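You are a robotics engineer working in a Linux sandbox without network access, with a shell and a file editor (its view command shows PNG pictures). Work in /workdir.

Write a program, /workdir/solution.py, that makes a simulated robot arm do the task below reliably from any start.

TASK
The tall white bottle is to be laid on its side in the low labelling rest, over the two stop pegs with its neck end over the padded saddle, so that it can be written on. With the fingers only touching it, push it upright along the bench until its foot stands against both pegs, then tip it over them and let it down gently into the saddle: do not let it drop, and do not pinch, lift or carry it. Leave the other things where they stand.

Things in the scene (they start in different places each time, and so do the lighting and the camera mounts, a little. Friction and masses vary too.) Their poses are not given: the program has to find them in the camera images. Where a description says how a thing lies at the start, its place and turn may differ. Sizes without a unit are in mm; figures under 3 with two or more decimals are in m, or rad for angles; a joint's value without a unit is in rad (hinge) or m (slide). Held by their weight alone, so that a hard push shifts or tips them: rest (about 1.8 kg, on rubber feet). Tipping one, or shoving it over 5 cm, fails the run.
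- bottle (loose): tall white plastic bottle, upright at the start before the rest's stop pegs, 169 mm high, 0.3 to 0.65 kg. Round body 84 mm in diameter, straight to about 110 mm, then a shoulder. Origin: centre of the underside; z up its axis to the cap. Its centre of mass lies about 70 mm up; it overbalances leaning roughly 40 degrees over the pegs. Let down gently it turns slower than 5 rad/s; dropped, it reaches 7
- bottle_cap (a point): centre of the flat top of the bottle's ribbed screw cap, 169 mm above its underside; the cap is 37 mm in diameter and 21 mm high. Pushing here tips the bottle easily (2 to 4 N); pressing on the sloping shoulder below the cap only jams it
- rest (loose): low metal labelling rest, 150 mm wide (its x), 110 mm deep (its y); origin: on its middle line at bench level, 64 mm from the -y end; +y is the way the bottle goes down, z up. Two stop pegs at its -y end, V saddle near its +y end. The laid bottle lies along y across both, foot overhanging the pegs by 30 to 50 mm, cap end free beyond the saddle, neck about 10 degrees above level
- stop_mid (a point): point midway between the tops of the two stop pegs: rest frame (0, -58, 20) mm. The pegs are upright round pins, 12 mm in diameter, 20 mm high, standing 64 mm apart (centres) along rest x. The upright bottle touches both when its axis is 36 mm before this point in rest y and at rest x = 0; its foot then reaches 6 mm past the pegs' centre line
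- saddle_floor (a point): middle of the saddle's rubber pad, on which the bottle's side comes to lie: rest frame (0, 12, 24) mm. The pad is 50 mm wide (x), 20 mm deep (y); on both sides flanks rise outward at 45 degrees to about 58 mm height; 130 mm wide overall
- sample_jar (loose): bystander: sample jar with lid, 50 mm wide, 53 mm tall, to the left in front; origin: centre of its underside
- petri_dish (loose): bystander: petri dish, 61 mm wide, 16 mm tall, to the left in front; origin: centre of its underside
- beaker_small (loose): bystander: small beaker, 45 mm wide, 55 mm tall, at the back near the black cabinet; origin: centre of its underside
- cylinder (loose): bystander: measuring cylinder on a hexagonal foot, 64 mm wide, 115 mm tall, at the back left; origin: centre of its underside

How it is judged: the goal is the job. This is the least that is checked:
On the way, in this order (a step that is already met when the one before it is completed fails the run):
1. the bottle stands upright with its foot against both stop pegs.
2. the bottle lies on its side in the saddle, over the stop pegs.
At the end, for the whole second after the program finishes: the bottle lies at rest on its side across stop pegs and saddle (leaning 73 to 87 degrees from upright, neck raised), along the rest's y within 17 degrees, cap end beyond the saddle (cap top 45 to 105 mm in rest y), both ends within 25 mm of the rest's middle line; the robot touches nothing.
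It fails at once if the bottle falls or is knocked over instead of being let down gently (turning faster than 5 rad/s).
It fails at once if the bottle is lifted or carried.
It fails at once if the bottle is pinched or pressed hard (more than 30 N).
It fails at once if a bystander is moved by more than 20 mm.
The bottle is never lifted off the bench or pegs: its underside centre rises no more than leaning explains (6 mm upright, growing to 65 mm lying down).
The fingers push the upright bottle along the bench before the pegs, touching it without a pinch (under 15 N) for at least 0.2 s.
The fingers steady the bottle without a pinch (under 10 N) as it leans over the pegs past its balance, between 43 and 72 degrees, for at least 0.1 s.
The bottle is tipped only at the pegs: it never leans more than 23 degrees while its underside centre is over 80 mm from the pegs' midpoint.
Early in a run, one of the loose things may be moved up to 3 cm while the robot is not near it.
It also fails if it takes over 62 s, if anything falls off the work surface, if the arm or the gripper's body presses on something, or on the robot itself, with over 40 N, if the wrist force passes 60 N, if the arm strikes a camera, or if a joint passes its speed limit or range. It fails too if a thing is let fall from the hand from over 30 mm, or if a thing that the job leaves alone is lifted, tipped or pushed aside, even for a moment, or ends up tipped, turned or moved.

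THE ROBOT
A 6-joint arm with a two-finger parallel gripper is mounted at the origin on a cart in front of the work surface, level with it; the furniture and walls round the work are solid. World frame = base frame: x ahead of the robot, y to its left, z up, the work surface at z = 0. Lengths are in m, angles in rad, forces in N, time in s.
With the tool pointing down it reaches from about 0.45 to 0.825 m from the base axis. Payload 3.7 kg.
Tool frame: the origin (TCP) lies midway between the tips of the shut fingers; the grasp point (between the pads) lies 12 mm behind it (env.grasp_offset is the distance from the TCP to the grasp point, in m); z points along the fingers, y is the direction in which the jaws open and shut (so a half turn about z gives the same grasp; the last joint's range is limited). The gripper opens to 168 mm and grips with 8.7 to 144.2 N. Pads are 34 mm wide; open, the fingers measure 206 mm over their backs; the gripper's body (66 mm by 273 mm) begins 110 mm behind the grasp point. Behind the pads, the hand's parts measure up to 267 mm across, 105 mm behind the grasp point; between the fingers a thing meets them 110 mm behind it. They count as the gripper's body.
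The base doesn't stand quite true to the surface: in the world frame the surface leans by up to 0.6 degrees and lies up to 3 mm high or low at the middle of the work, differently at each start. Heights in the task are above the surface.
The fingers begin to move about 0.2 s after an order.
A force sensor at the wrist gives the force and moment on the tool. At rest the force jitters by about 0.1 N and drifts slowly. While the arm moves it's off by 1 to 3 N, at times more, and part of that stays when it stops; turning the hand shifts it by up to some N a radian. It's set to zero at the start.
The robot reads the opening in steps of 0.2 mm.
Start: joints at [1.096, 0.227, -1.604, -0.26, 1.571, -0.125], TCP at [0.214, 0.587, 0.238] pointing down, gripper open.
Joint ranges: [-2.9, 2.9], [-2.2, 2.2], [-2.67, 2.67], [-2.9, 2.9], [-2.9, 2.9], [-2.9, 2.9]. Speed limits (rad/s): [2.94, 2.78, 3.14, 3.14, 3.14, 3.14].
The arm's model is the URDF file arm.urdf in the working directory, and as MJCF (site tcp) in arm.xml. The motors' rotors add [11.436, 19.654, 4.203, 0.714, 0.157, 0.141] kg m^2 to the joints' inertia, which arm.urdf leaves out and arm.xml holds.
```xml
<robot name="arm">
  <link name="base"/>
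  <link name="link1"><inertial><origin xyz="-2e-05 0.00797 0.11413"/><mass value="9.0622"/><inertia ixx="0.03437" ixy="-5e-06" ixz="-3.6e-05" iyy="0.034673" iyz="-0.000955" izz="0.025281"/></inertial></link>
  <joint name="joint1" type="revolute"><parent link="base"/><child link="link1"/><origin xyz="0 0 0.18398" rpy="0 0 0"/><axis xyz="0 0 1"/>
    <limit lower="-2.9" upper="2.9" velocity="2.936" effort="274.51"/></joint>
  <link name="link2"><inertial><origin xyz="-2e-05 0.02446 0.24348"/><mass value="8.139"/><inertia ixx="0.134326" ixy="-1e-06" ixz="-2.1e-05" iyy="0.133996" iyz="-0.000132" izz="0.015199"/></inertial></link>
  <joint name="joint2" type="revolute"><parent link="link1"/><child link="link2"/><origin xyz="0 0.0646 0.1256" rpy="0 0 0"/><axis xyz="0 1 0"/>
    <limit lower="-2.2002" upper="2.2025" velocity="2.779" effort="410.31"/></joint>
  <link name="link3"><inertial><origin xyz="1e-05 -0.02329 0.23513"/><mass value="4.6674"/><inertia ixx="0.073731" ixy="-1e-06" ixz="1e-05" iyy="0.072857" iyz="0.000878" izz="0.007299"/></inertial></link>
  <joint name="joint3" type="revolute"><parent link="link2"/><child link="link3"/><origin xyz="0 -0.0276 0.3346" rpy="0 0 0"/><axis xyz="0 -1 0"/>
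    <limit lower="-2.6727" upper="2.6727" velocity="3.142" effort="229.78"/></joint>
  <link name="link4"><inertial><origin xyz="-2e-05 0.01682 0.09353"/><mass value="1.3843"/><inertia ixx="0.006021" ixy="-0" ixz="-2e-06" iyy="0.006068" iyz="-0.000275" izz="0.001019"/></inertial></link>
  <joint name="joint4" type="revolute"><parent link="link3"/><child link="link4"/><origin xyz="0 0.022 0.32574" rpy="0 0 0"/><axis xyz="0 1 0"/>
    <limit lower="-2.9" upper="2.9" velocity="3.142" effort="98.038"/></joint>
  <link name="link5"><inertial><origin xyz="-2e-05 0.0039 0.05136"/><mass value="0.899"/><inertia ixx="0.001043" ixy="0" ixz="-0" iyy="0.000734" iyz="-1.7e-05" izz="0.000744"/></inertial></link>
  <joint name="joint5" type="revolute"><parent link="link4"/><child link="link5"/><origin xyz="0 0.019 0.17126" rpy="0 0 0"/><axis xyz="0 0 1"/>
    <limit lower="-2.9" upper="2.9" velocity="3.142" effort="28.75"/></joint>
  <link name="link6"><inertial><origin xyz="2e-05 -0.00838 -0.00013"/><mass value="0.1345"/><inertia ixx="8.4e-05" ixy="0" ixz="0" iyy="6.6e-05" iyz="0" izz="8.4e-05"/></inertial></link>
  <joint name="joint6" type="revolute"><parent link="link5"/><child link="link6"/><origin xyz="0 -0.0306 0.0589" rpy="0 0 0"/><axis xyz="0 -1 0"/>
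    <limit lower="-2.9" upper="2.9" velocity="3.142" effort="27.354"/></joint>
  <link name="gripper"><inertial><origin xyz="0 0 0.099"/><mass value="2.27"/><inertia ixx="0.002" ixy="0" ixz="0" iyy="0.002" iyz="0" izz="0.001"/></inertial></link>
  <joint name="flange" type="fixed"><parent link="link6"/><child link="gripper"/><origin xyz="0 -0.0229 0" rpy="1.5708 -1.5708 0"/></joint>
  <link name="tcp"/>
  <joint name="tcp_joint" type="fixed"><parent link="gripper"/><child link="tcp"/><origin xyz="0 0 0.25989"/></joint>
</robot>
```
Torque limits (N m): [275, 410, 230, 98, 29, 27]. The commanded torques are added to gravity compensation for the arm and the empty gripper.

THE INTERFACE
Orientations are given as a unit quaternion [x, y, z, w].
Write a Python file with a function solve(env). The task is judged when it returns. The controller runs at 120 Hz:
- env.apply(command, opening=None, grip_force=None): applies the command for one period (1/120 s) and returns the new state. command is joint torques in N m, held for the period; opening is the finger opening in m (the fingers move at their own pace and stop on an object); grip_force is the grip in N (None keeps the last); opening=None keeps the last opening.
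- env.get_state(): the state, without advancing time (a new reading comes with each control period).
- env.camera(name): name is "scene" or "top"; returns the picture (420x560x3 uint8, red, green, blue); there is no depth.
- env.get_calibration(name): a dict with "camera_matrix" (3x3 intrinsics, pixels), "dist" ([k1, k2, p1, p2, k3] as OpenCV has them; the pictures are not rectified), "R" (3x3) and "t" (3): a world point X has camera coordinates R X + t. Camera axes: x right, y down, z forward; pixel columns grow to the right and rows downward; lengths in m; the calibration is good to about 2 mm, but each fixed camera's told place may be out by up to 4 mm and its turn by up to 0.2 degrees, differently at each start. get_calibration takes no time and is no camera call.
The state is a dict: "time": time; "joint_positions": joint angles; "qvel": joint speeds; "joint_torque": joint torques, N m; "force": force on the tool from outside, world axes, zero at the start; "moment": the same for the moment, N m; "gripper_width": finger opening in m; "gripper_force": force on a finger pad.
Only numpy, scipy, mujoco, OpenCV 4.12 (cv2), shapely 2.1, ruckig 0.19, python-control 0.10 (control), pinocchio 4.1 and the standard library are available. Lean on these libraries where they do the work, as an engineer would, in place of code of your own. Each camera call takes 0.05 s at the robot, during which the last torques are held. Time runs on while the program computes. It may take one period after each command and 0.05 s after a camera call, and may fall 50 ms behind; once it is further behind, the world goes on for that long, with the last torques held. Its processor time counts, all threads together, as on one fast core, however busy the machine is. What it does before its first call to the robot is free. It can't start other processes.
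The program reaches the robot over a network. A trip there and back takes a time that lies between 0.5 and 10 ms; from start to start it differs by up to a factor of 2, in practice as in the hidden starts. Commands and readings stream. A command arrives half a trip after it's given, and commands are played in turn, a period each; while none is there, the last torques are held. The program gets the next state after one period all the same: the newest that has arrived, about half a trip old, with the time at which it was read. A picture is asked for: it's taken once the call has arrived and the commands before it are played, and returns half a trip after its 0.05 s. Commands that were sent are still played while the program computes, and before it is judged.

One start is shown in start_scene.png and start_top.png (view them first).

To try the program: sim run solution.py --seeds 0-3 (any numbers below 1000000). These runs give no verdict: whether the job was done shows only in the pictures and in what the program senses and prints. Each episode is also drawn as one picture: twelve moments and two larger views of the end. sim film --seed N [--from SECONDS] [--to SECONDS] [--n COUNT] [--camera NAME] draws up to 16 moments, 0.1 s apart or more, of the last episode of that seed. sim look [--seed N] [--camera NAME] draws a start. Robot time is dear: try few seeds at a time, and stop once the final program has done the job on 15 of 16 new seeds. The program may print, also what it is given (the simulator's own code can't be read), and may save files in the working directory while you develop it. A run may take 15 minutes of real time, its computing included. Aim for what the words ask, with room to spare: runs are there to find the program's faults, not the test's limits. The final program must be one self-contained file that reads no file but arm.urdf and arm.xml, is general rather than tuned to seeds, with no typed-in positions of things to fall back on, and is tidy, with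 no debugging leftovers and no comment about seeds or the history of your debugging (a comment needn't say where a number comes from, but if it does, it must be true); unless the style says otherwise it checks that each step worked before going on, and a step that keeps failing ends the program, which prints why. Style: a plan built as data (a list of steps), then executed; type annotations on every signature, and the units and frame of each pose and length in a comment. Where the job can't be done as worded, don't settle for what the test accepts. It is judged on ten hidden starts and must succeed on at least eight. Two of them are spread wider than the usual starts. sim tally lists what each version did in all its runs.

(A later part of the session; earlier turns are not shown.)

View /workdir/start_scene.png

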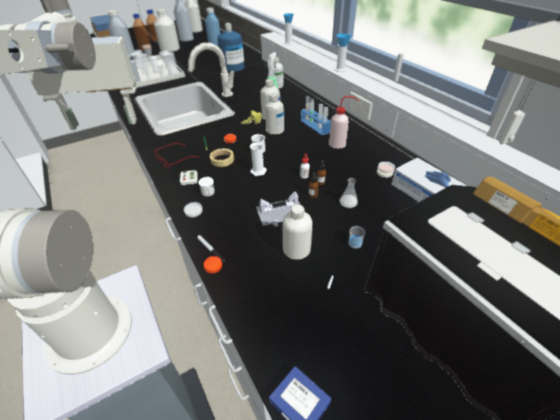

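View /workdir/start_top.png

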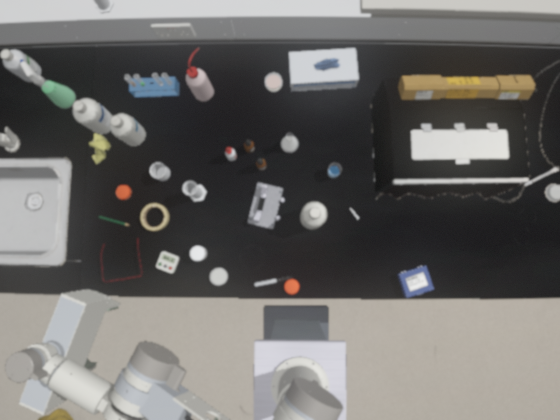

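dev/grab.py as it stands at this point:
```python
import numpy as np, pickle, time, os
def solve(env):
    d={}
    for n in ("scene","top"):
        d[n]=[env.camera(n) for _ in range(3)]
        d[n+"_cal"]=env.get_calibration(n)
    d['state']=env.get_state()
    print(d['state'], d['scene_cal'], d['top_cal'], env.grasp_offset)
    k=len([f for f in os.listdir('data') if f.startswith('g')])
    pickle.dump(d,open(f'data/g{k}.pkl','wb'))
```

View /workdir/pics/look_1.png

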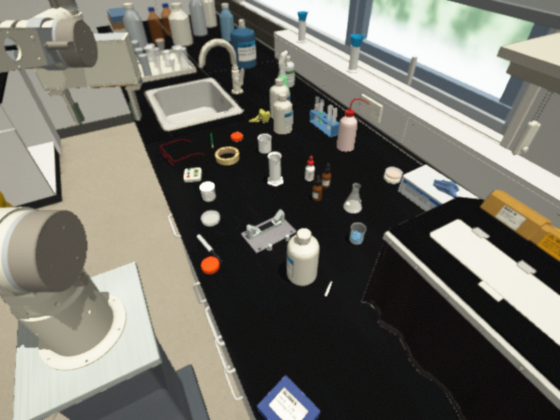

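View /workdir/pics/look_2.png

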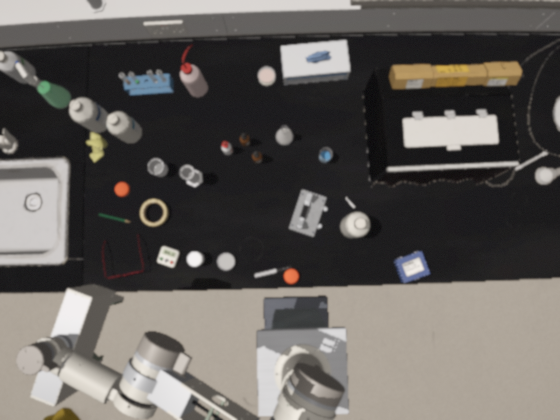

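```bash
cd /workdir; sed -i '/print(/d' dev/grab.py; sim run dev/grab.py --seeds 1-11 | grep -v peaks; ls data
cat > dev/rect.py <<'E'
import pickle,cv2,numpy as np
def rect(img,c,z=0,x0=0.3,x1=0.9,y0=-0.45,y1=0.5,res=0.002):
    xs=np.arange(x1,x0,-res); ys=np.arange(y1,y0,-res)
    Y,X=np.meshgrid(ys,xs); P=np.stack([X,Y,np.full_like(X,z)],-1).reshape(-1,3)
    uv,_=cv2.projectPoints(P,cv2.Rodrigues(c['R'])[0],c['t'],c['camera_matrix'],c['dist'])
    uv=uv.reshape(*X.shape,2).astype(np.float32)
    o=cv2.remap(img,uv[...,0],uv[...,1],cv2.INTER_CUBIC)
    for x in np.arange(0.3,0.91,0.1):
        for y in np.arange(-0.4,0.51,0.1):
            cv2.circle(o,(int((y1-y)/res),int((x1-x)/res)),1,(0,255,0),-1)
    return o
if __name__=='__main__':
    T=[]
    for k in range(12):
        d=pickle.load(open(f'data/g{k}.pkl','rb'))
        im=np.mean(d['top'],0); im=(255*(im/255)**0.7).astype(np.uint8)
        T.append(rect(im,d['top_cal']))
        print([(-d[n+'_cal']['R'].T@d[n+'_cal']['t']).round(3) for n in('top','scene')])
    cv2.imwrite('/tmp/z.png',np.vstack([np.hstack(T[i:i+3]) for i in range(0,12,3)])[...,::-1])
E
python dev/rect.py
```

View /tmp/z.png

```text
seed 1: ran (1.61 s)
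seed 2: ran (1.62 s)
seed 3: ran (1.61 s)
seed 4: ran (1.61 s)
seed 5: ran (1.61 s)
seed 6: ran (1.61 s)
seed 7: ran (1.61 s)
seed 8: ran (1.61 s)
seed 9: ran (1.62 s)
seed 10: ran (1.62 s)
seed 11: ran (1.62 s)
11 run
g0.pkl
g1.pkl
g10.pkl
g11.pkl
g2.pkl
g3.pkl
g4.pkl
g5.pkl
g6.pkl
g7.pkl
g8.pkl
g9.pkl
[array([0.449, 0.057, 1.431]), array([ 0.239, -0.608,  0.781])]
[array([0.463, 0.054, 1.426]), array([ 0.261, -0.585,  0.789])]
[array([0.437, 0.042, 1.444]), array([ 0.236, -0.597,  0.789])]
[array([0.433, 0.037, 1.451]), array([ 0.234, -0.611,  0.786])]
[array([0.462, 0.054, 1.427]), array([ 0.256, -0.582,  0.812])]
[array([0.427, 0.04 , 1.451]), array([ 0.245, -0.584,  0.777])]
[array([0.446, 0.031, 1.455]), array([ 0.262, -0.579,  0.811])]
[array([0.447, 0.052, 1.422]), array([ 0.222, -0.605,  0.774])]
[array([0.431, 0.061, 1.442]), array([ 0.226, -0.585,  0.804])]
[array([0.449, 0.044, 1.458]), array([ 0.231, -0.587,  0.782])]
[array([0.433, 0.052, 1.448]), array([ 0.242, -0.57 ,  0.787])]
[array([0.423, 0.056, 1.419]), array([ 0.224, -0.578,  0.802])]
```

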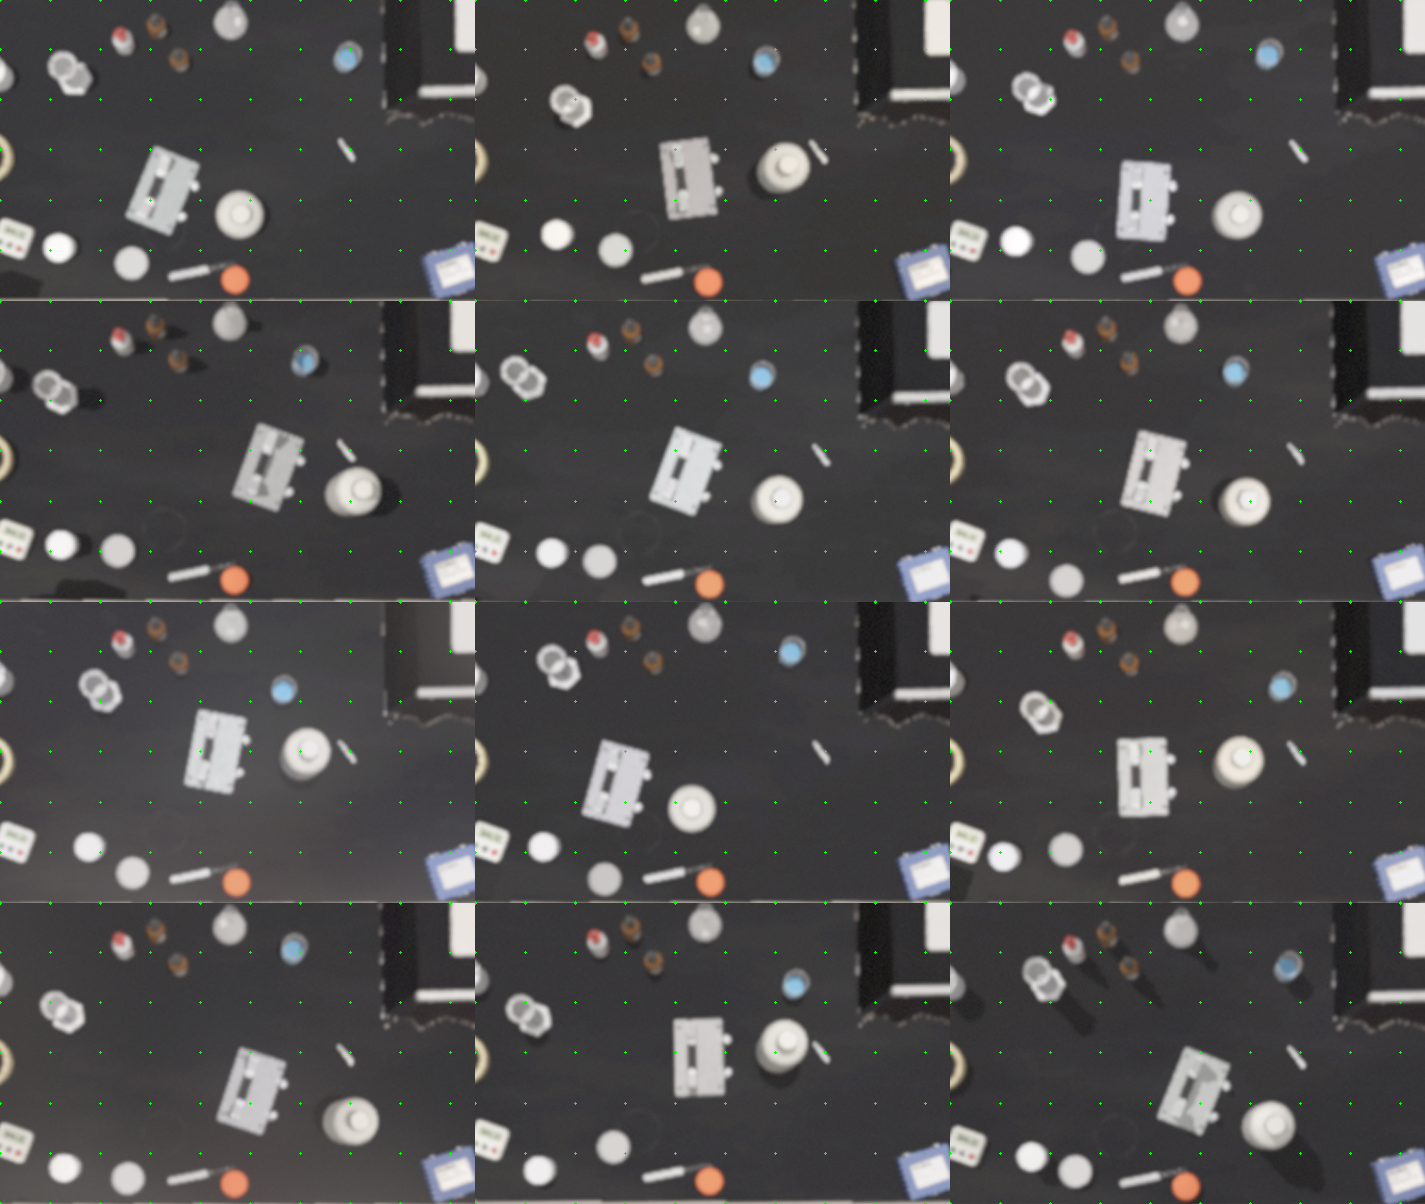

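```bash
cd /workdir; cat > dev/zoom.py <<'E'
import pickle,cv2,numpy as np
pos={0:(0.52,0.12),1:(.545,.02),3:(.555,-.09),6:(.6,.02),9:(.51,-.06),11:(.51,-.04)}
rows=[]
for k,(x,y) in pos.items():
    d=pickle.load(open(f'data/g{k}.pkl','rb')); r=[]
    for n in('top','scene'):
        c=d[n+'_cal']; uv=cv2.projectPoints(np.array([[x,y,0.04]]),cv2.Rodrigues(c['R'])[0],c['t'],c['camera_matrix'],c['dist'])[0].ravel().astype(int)
        im=np.mean(d[n],0).astype(np.uint8)[uv[1]-35:uv[1]+40,uv[0]-40:uv[0]+45]
        r.append(cv2.resize(im,None,fx=6,fy=6,interpolation=cv2.INTER_CUBIC))
    rows.append(np.hstack(r))
cv2.imwrite('/tmp/z.png',np.vstack([np.hstack(rows[i:i+2]) for i in (0,2,4)])[...,::-1])
d=pickle.load(open(f'data/g3.pkl','rb'))
im=np.mean(d['scene'],0); im=(255*(im/255)**0.55).astype(np.uint8)
cv2.imwrite('/tmp/z2.png',cv2.resize(im,None,fx=2.6,fy=2.6,interpolation=cv2.INTER_CUBIC)[...,::-1])
E
python dev/zoom.py
```

View /tmp/z.png

View /tmp/z2.png

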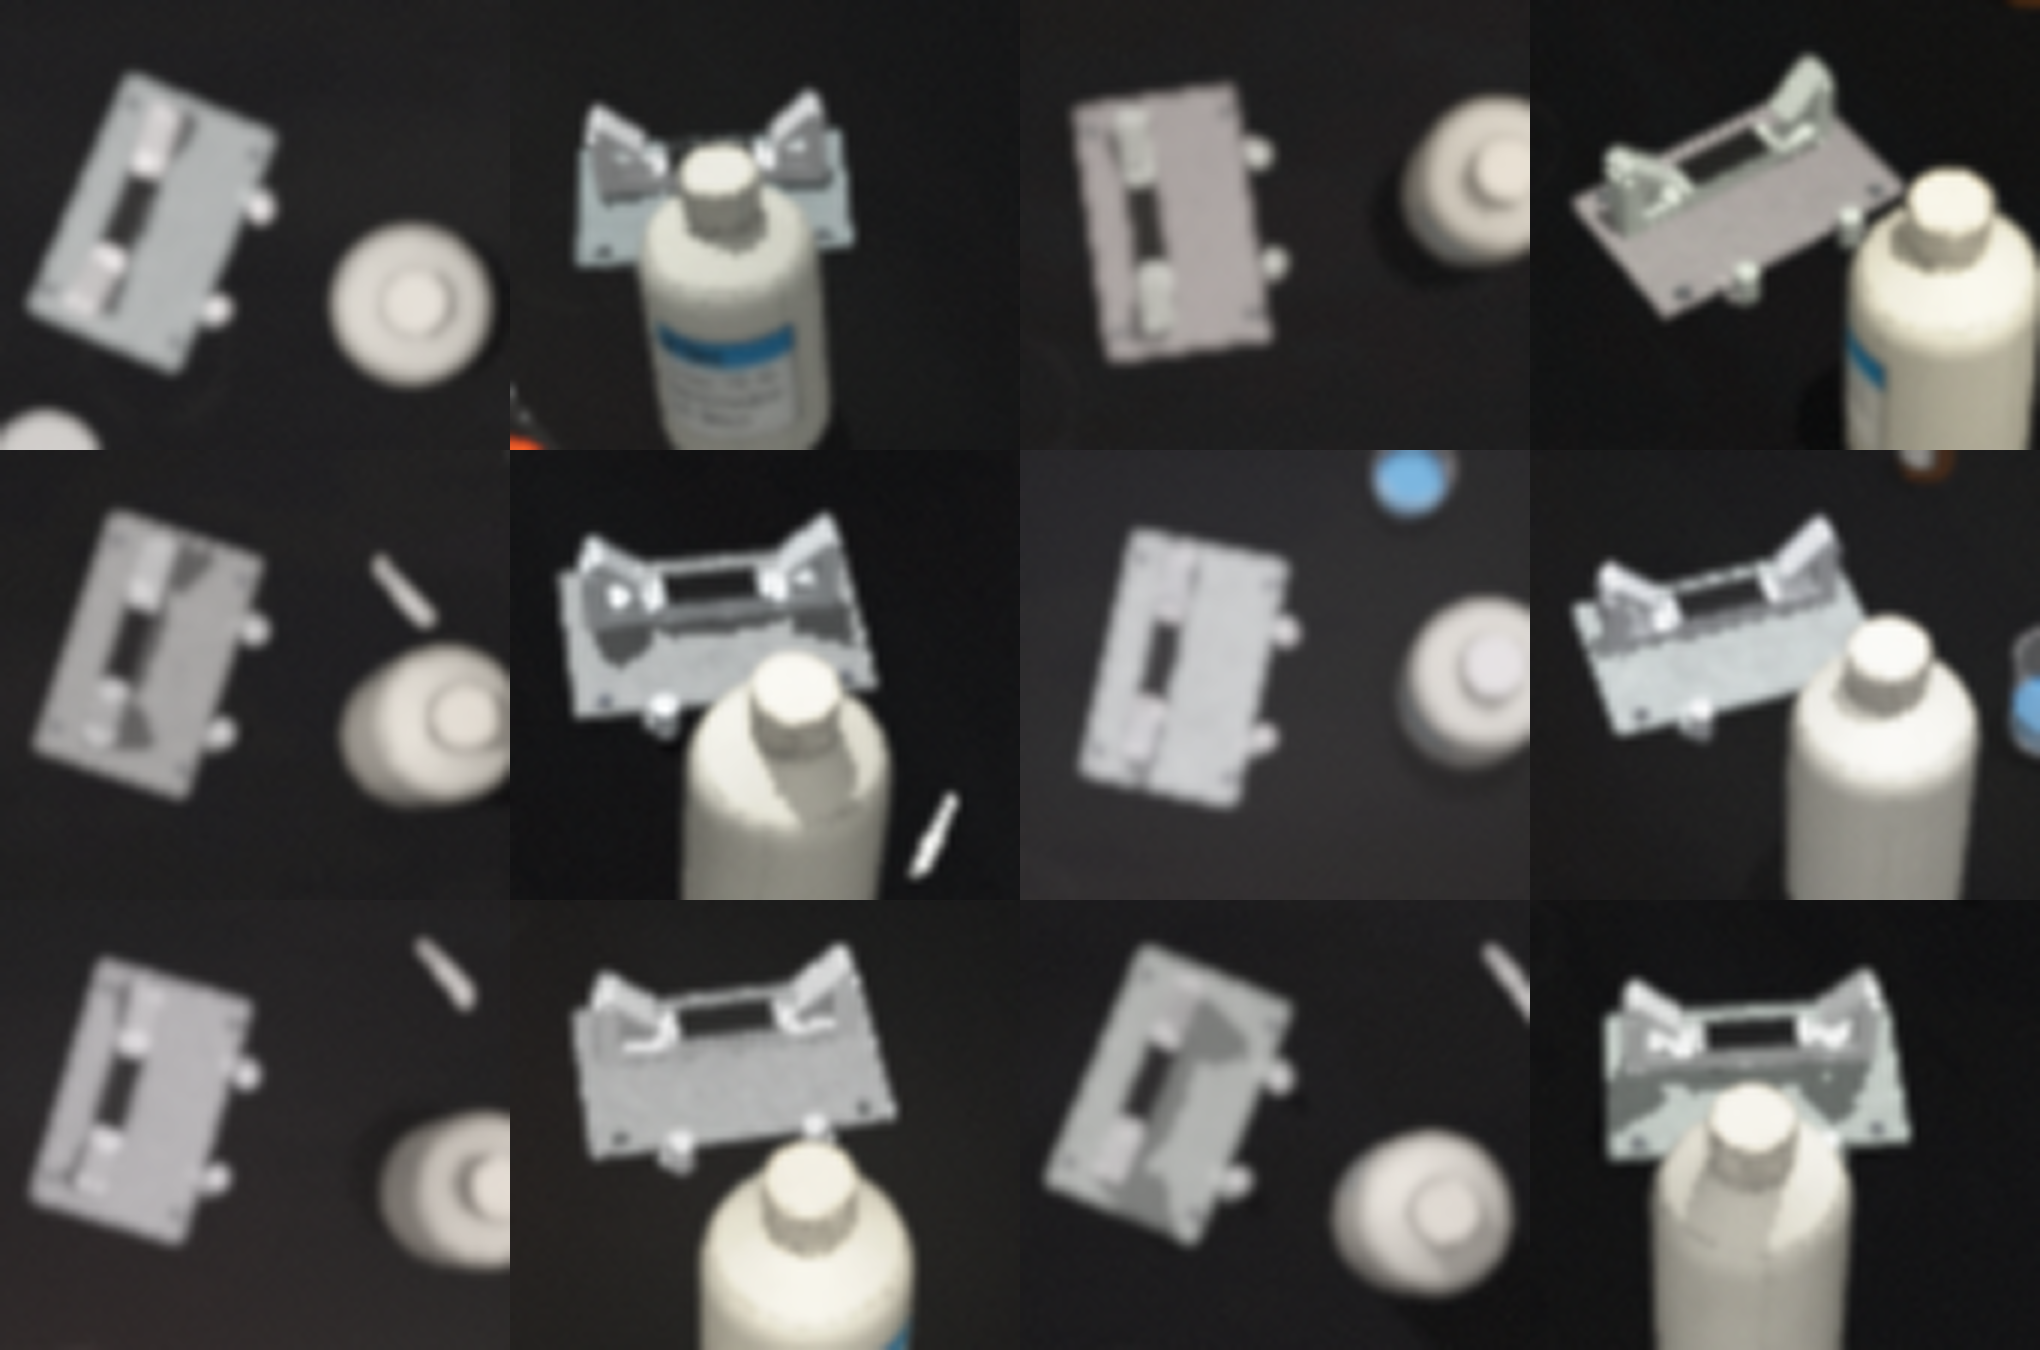

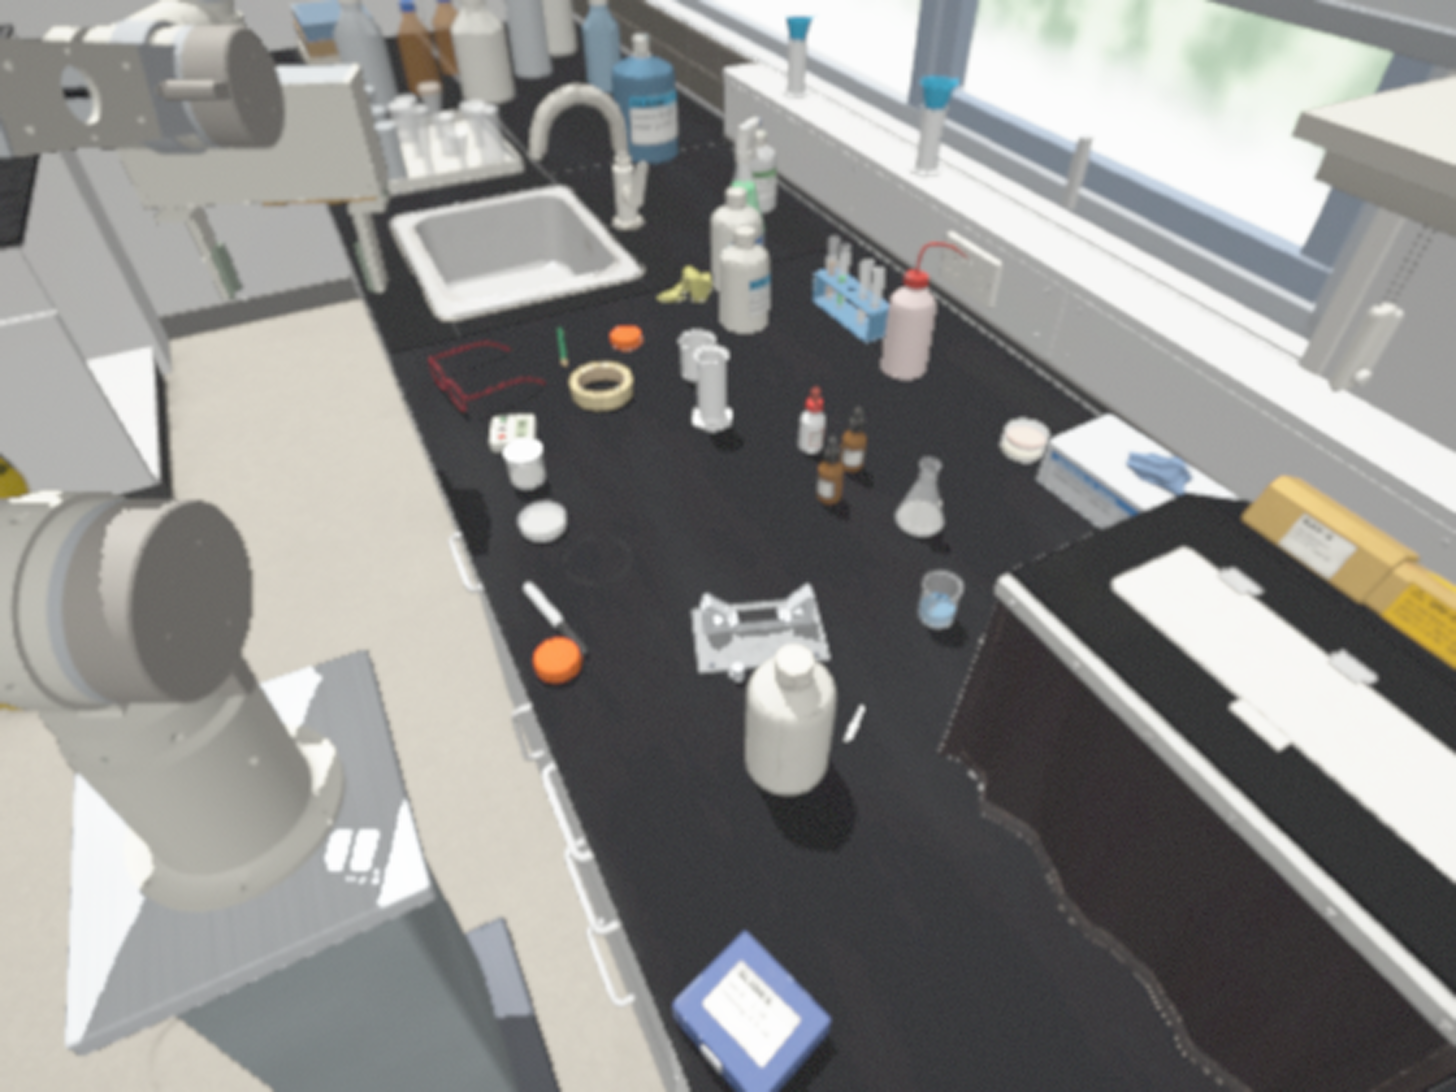

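```bash
cd /workdir; cat > dev/probe.py <<'E'
import numpy as np, mujoco, pickle, cv2
from scipy.spatial.transform import Rotation as Rot
DT=1/120
m=mujoco.MjModel.from_xml_path('arm.xml'); m.opt.gravity[:]=0; d=mujoco.MjData(m)
def fk(q):
    d.qpos[:]=q; mujoco.mj_kinematics(m,d); mujoco.mj_comPos(m,d)
    return d.site_xpos[0].copy(), d.site_xmat[0].reshape(3,3).copy()
def ik(p,R,q,n=30):
    q=q.copy(); J=np.zeros((6,6))
    for _ in range(n):
        p0,R0=fk(q); mujoco.mj_jacSite(m,d,J[:3],J[3:],0)
        e=np.r_[p-p0,Rot.from_matrix(R@R0.T).as_rotvec()]
        dq=np.linalg.solve(J,e); q+=dq/max(1,abs(dq).max()/0.3)
    return q
def tool(yaw,tilt=0):
    return Rot.from_euler('ZX',[yaw,np.pi-tilt]).as_matrix()
def solve(env):
    s=env.get_state(); q0=s['joint_positions'].copy(); print(fk(q0))
    S=dict(s=s,q=q0,v=np.zeros(6),I=np.zeros(6)); log=[]; pics={}
    def step(q,op=None):
        s=S['s']; v=(q-S['q'])/DT; a=(v-S['v'])/DT
        e=S['q']-s['joint_positions']; ev=S['v']-s['qvel']; S['q'],S['v']=q,v
        d.qpos[:]=s['joint_positions']; d.qvel[:]=v; mujoco.mj_forward(m,d)
        w=18; S['I']+=e*DT*w*w*4
        acc=a+w*w*e+1.7*w*ev+S['I']; tau=np.zeros(6); mujoco.mj_mulM(m,d,tau,acc); tau+=d.qfrc_bias
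        S['s']=env.apply(tau,opening=op)
        log.append(np.r_[s['time'],q,v,a,s['joint_positions'],s['qvel'],tau,s['force'],s['moment'],s['gripper_width'],s['joint_torque']])
    def mj(q1,T,op=None):
        qa=S['q'].copy(); n=int(T/DT)
        for i in range(1,n+1):
            u=i/n; step(qa+(q1-qa)*u**3*(10-15*u+6*u*u),op)
    def ml(p,R,T,op=None):
        pa,Ra=fk(S['q']); r=Rot.from_matrix(R@Ra.T).as_rotvec(); n=int(T/DT)
        for i in range(1,n+1):
            u=i/n; u=u**3*(10-15*u+6*u*u); step(ik(pa+(p-pa)*u,Rot.from_rotvec(r*u).as_matrix()@Ra,S['q'],2),op)
    def pic(k):
        mj(S['q'],0.3); pics[k]=(env.camera('scene'),env.camera('top'),fk(S['s']['joint_positions']),S['s']['gripper_width']); S['s']=env.get_state()
    p0,R0=fk(q0); yaw0=np.arctan2(R0[1,0],R0[0,0]); print(yaw0)
    qs=[ik(np.array([.5,0,.33]),tool(y),np.array([0,.2,-1.6,-.2,1.57,0])) for y in (0,np.pi)]
    print(qs); yb=0 if abs(qs[0][5])<abs(qs[1][5]) else np.pi
    q1=ik(np.array([.5,0,.33]),tool(yb),np.array([0,.2,-1.6,-.2,1.57,0])); mj(q1,2.2)
    ml(np.array([.5,0.04,.33]),tool(yb),2.5)
    ml(np.array([.5,0.16,.28]),tool(yb,0.7*np.cos(yb)),3)
    ml(np.array([.40,-0.33,.48]),tool(yb-0.45),2.5); pic('side')
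    ml(np.array([.40,-0.33,.48]),tool(yb-0.45+np.pi/2),1.5,0.06); pic('front')
    pickle.dump((np.array(log),pics,env.get_calibration('scene')),open('data/probe.pkl','wb'))
E
python -c "
import sys; sys.path.insert(0,'dev')
from probe import *
q0=np.array([1.096, 0.227, -1.604, -0.26, 1.571, -0.125]); print(fk(q0))
for y in (0,np.pi,np.pi/2,-np.pi/2):
  print(y,ik(np.array([.5,0,.33]),tool(y),np.array([0,.2,-1.6,-.2,1.57,0])), ik(np.array([.4,-.33,.48]),tool(y),np.array([-.7,.2,-1.6,-.2,1.57,0])))
print(tool(0,0.7))
"
```

```text
(array([0.21408757, 0.58726224, 0.23835376]), array([[ 3.42709921e-01,  9.39441234e-01, -2.77705518e-04],
       [ 9.39441259e-01, -3.42709956e-01, -8.67745234e-05],
       [-1.76692011e-04, -2.31149532e-04, -9.99999958e-01]]))
0 [-0.15663937 -0.18632149 -1.74176441  0.01535283  1.5707927  -0.15664305] [-0.84079065 -0.02099093 -1.115718    0.47606653  1.57079388 -0.84079432]
3.141592653589793 [-0.15664016 -0.18632147 -1.74176359  0.01535478  1.57079996 -3.29823649] [-0.84079116 -0.02098826 -1.11571104  0.47607629  1.57079878  2.30079782]
1.5707963267948966 [-0.15663983 -0.18632212 -1.74176708  0.01534774  1.5707969  -1.72743983] [-0.84079119 -0.02099091 -1.11571775  0.47606704  1.57079906 -2.41159119]
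-1.5707963267948966 [-0.15663971 -0.18632084 -1.74176091  0.01535988  1.57079575  1.41415295] [-0.84079062 -0.02098828 -1.11571129  0.47607577  1.57079359  0.73000204]
[[ 1.          0.          0.        ]
 [ 0.         -0.76484219 -0.64421769]
 [ 0.          0.64421769 -0.76484219]]
```

```bash
cd /workdir; sim run dev/probe.py --seeds 0; cat > dev/pl.py <<'E'
import pickle,numpy as np,cv2,sys
sys.path.insert(0,'dev')
from probe import fk
import matplotlib; matplotlib.use('Agg'); import matplotlib.pyplot as P
L,pics,c=pickle.load(open('data/probe.pkl','rb'))
t=L[:,0];f,a=P.subplots(5,1,figsize=(16,14))
a[0].plot(t[1:],(L[:-1,1:7]-L[1:,19:25])*1e3);a[0].legend(range(1,7))
a[1].plot(t[1:],[1e3*(fk(x)[0]-fk(y)[0]) for x,y in zip(L[1:,19:25],L[:-1,1:7])])
a[2].plot(t,L[:,31:37]);a[3].plot(t,L[:,37:40]);a[4].plot(t,L[:,7:13])
for x in a:x.grid()
P.tight_layout();P.savefig('/tmp/p.png',dpi=90)
o=[]
for k,(s,tp,(p,R),w) in pics.items():
    im=cv2.resize(s,None,fx=2,fy=2,interpolation=cv2.INTER_CUBIC)
    for sy in(-1,1):
      for z in(0,-.024,-.06,-.1215):
        X=np.array([[sx*.017,sy*(w/2+k2),z] for sx,k2 in((1,0),(-1,0),(-1,.019),(1,.019))])@R.T+p
        uv=cv2.projectPoints(X,cv2.Rodrigues(c['R'])[0],c['t'],c['camera_matrix'],c['dist'])[0][:,0]*2+.5
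        for u in uv: cv2.circle(im,tuple(u.astype(int)),2,(255,0,0),-1)
    o.append(im)
cv2.imwrite('/tmp/z.png',np.hstack(o)[...,::-1])
E
python dev/pl.py
```

View /tmp/p.png

View /tmp/z.png

```text
seed 0: ran (13.81 s)
  peaks (forces smoothed over 0.04 s; joint_speed as a share of its limit): {'wrist_N': 2.2, 'joint_speed': 0.63}
  printed:
    (array([0.21395487, 0.58672785, 0.23758451]), array([[ 3.42701182e-01,  9.39444070e-01, -8.59951747e-04],
           [ 9.39442646e-01, -3.42702176e-01, -1.65322799e-03],
           [-1.84782257e-03, -2.41312159e-04, -9.99998264e-01]]))
    1.2210050119289013
    [array([-0.15663937, -0.18632149, -1.74176441,  0.01535283,  1.5707927 ,
           -0.15664305]), array([-0.15664016, -0.18632147, -1.74176359,  0.01535478,  1.57079996,
           -3.29823649])]
seed 0 drawn, picture: /workdir/pics/film_13_0.png
1 run
```

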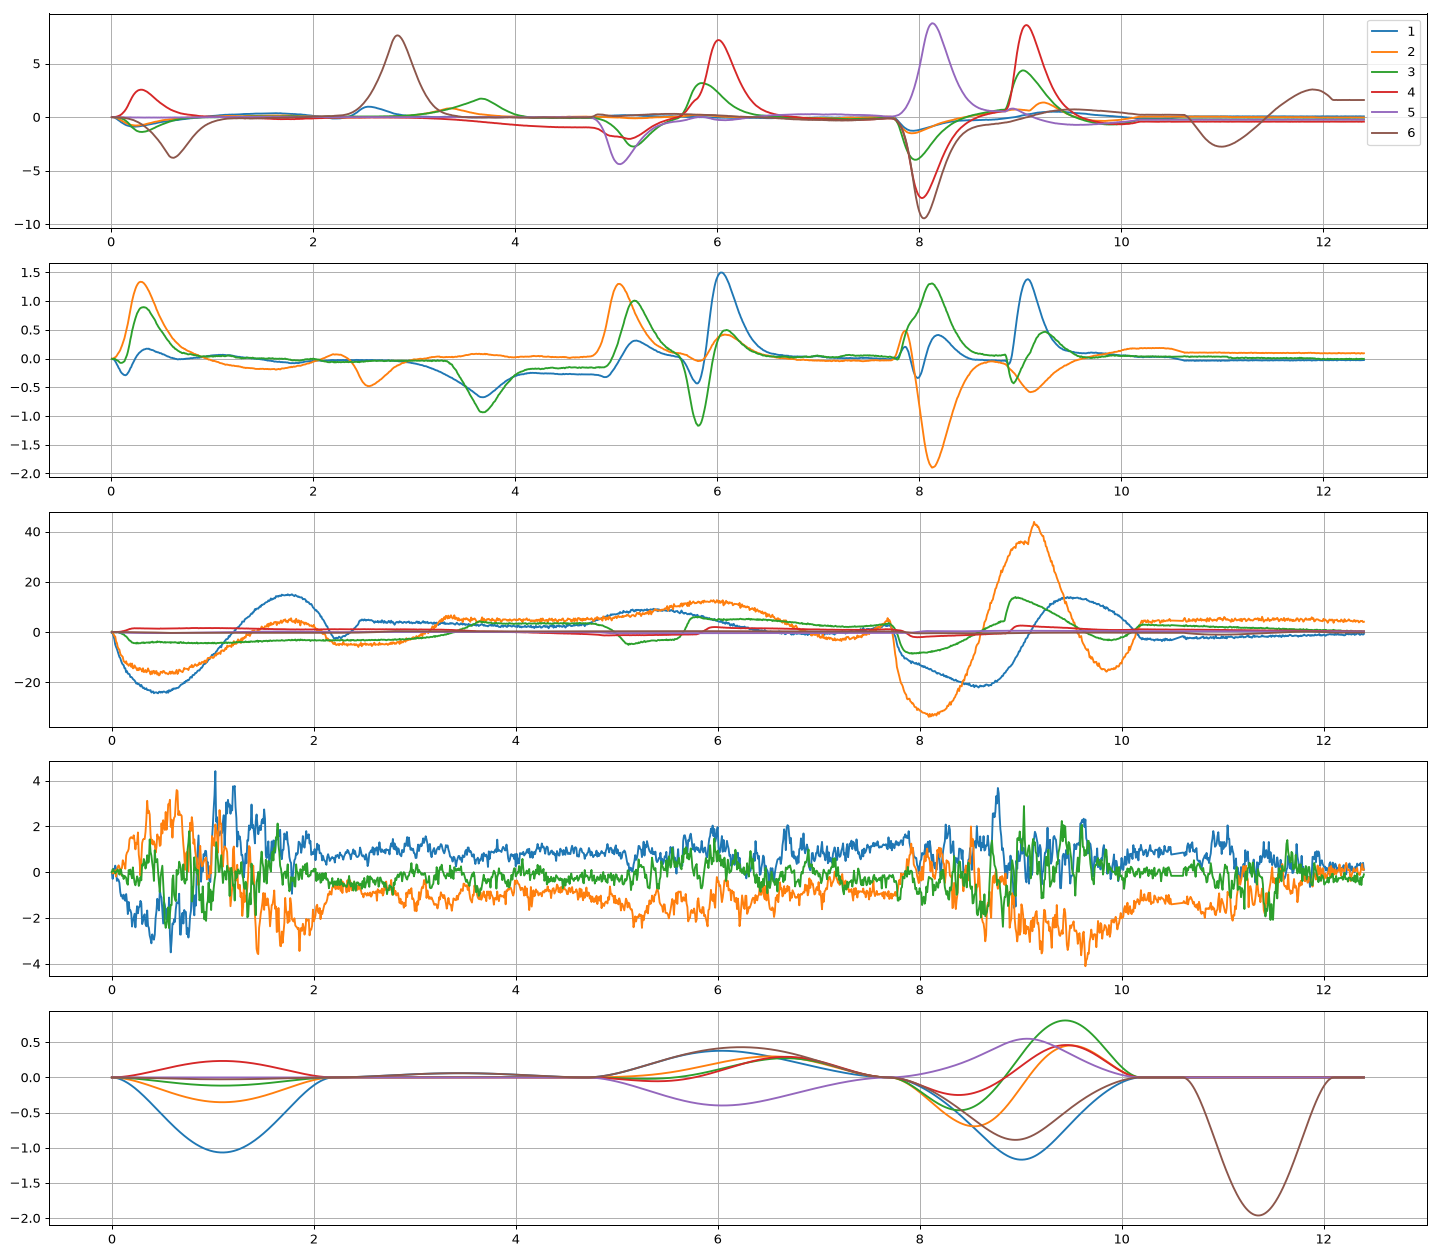

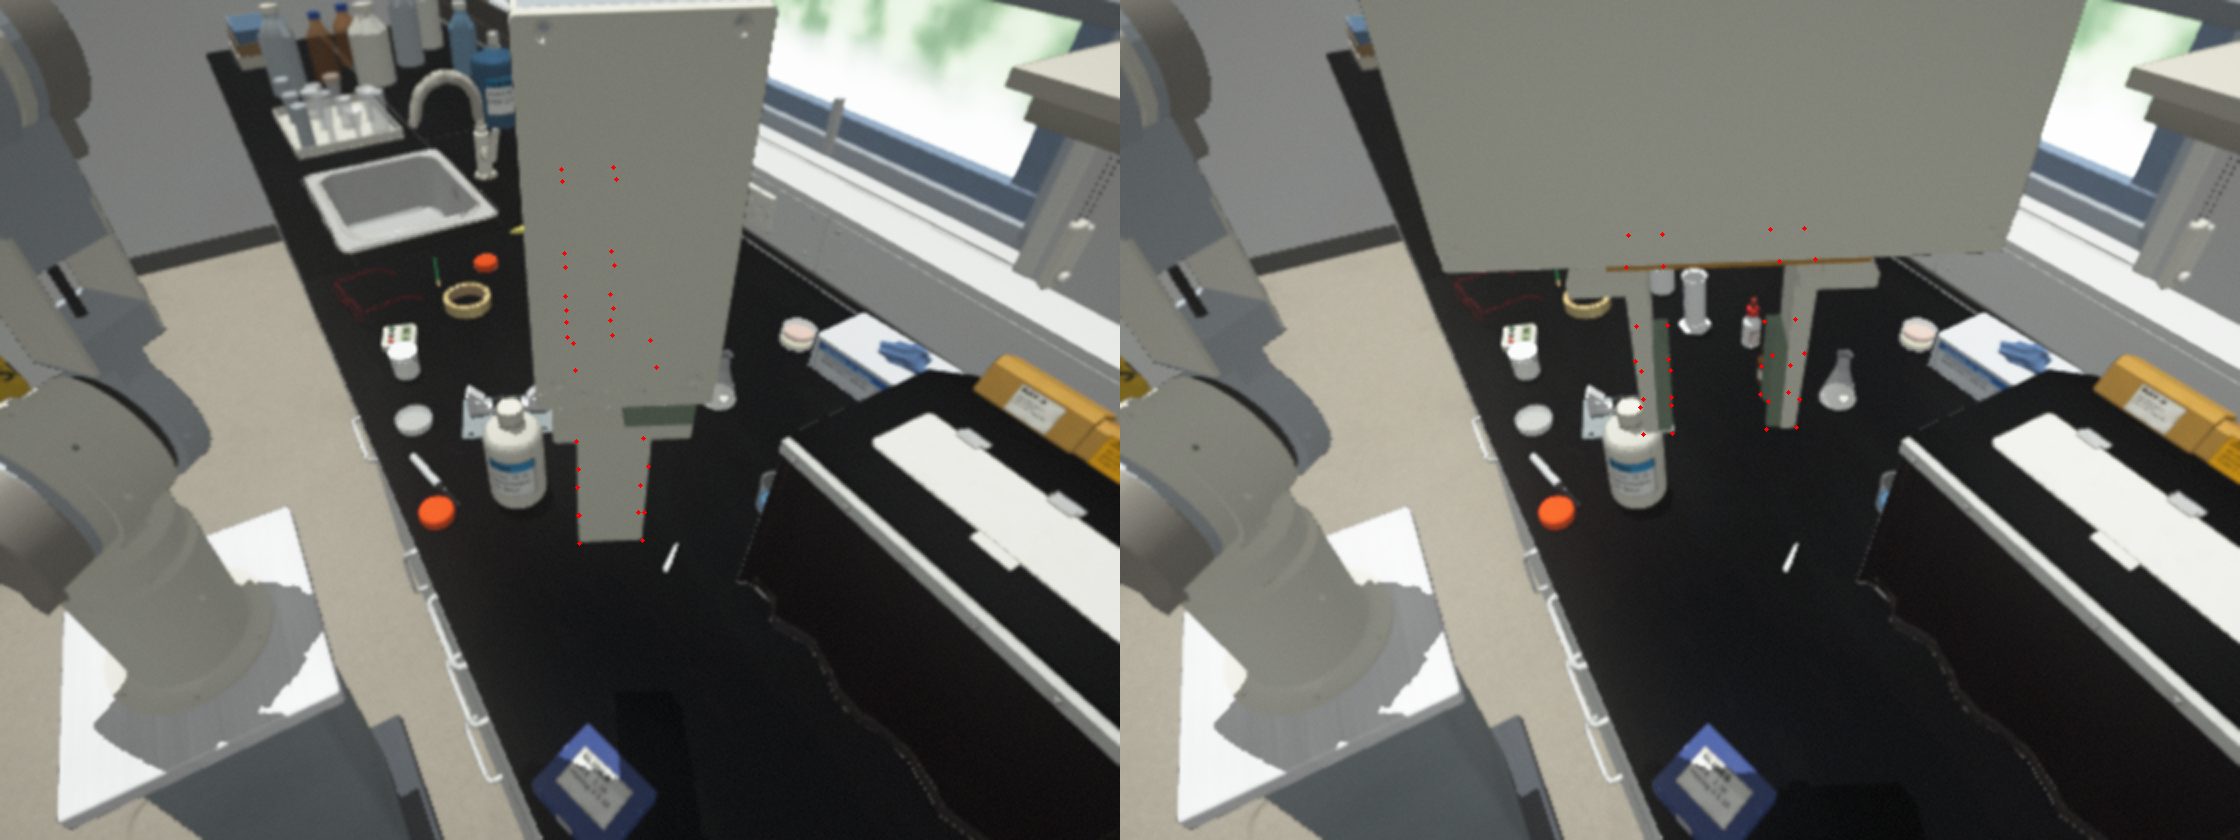

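```bash
cd /workdir; python - <<'E'
import pickle,numpy as np,cv2
L,pics,c=pickle.load(open('data/probe.pkl','rb'))
s,tp,(p,R),w=pics['front']; print(w)
x0,y0=210,115;F=8
im=cv2.resize(s[y0:y0+115,x0:x0+180],None,fx=F,fy=F,interpolation=cv2.INTER_CUBIC)
for sy in(-1,1):
  for z in(0,-.024,-.05,-.1):
    X=np.array([[sx*.017,sy*(w/2+k2),z] for sx,k2 in((1,0),(-1,0),(-1,.019),(1,.019))])@R.T+p
    uv=(cv2.projectPoints(X,cv2.Rodrigues(c['R'])[0],c['t'],c['camera_matrix'],c['dist'])[0][:,0]-[x0,y0]+.5)*F
    cv2.polylines(im,[uv.astype(np.int32)],True,(255,0,0))
cv2.imwrite('/tmp/z.png',im[...,::-1])
E
```

View /tmp/z.png

View /workdir/pics/film_13_0.png

```text
0.059974
```

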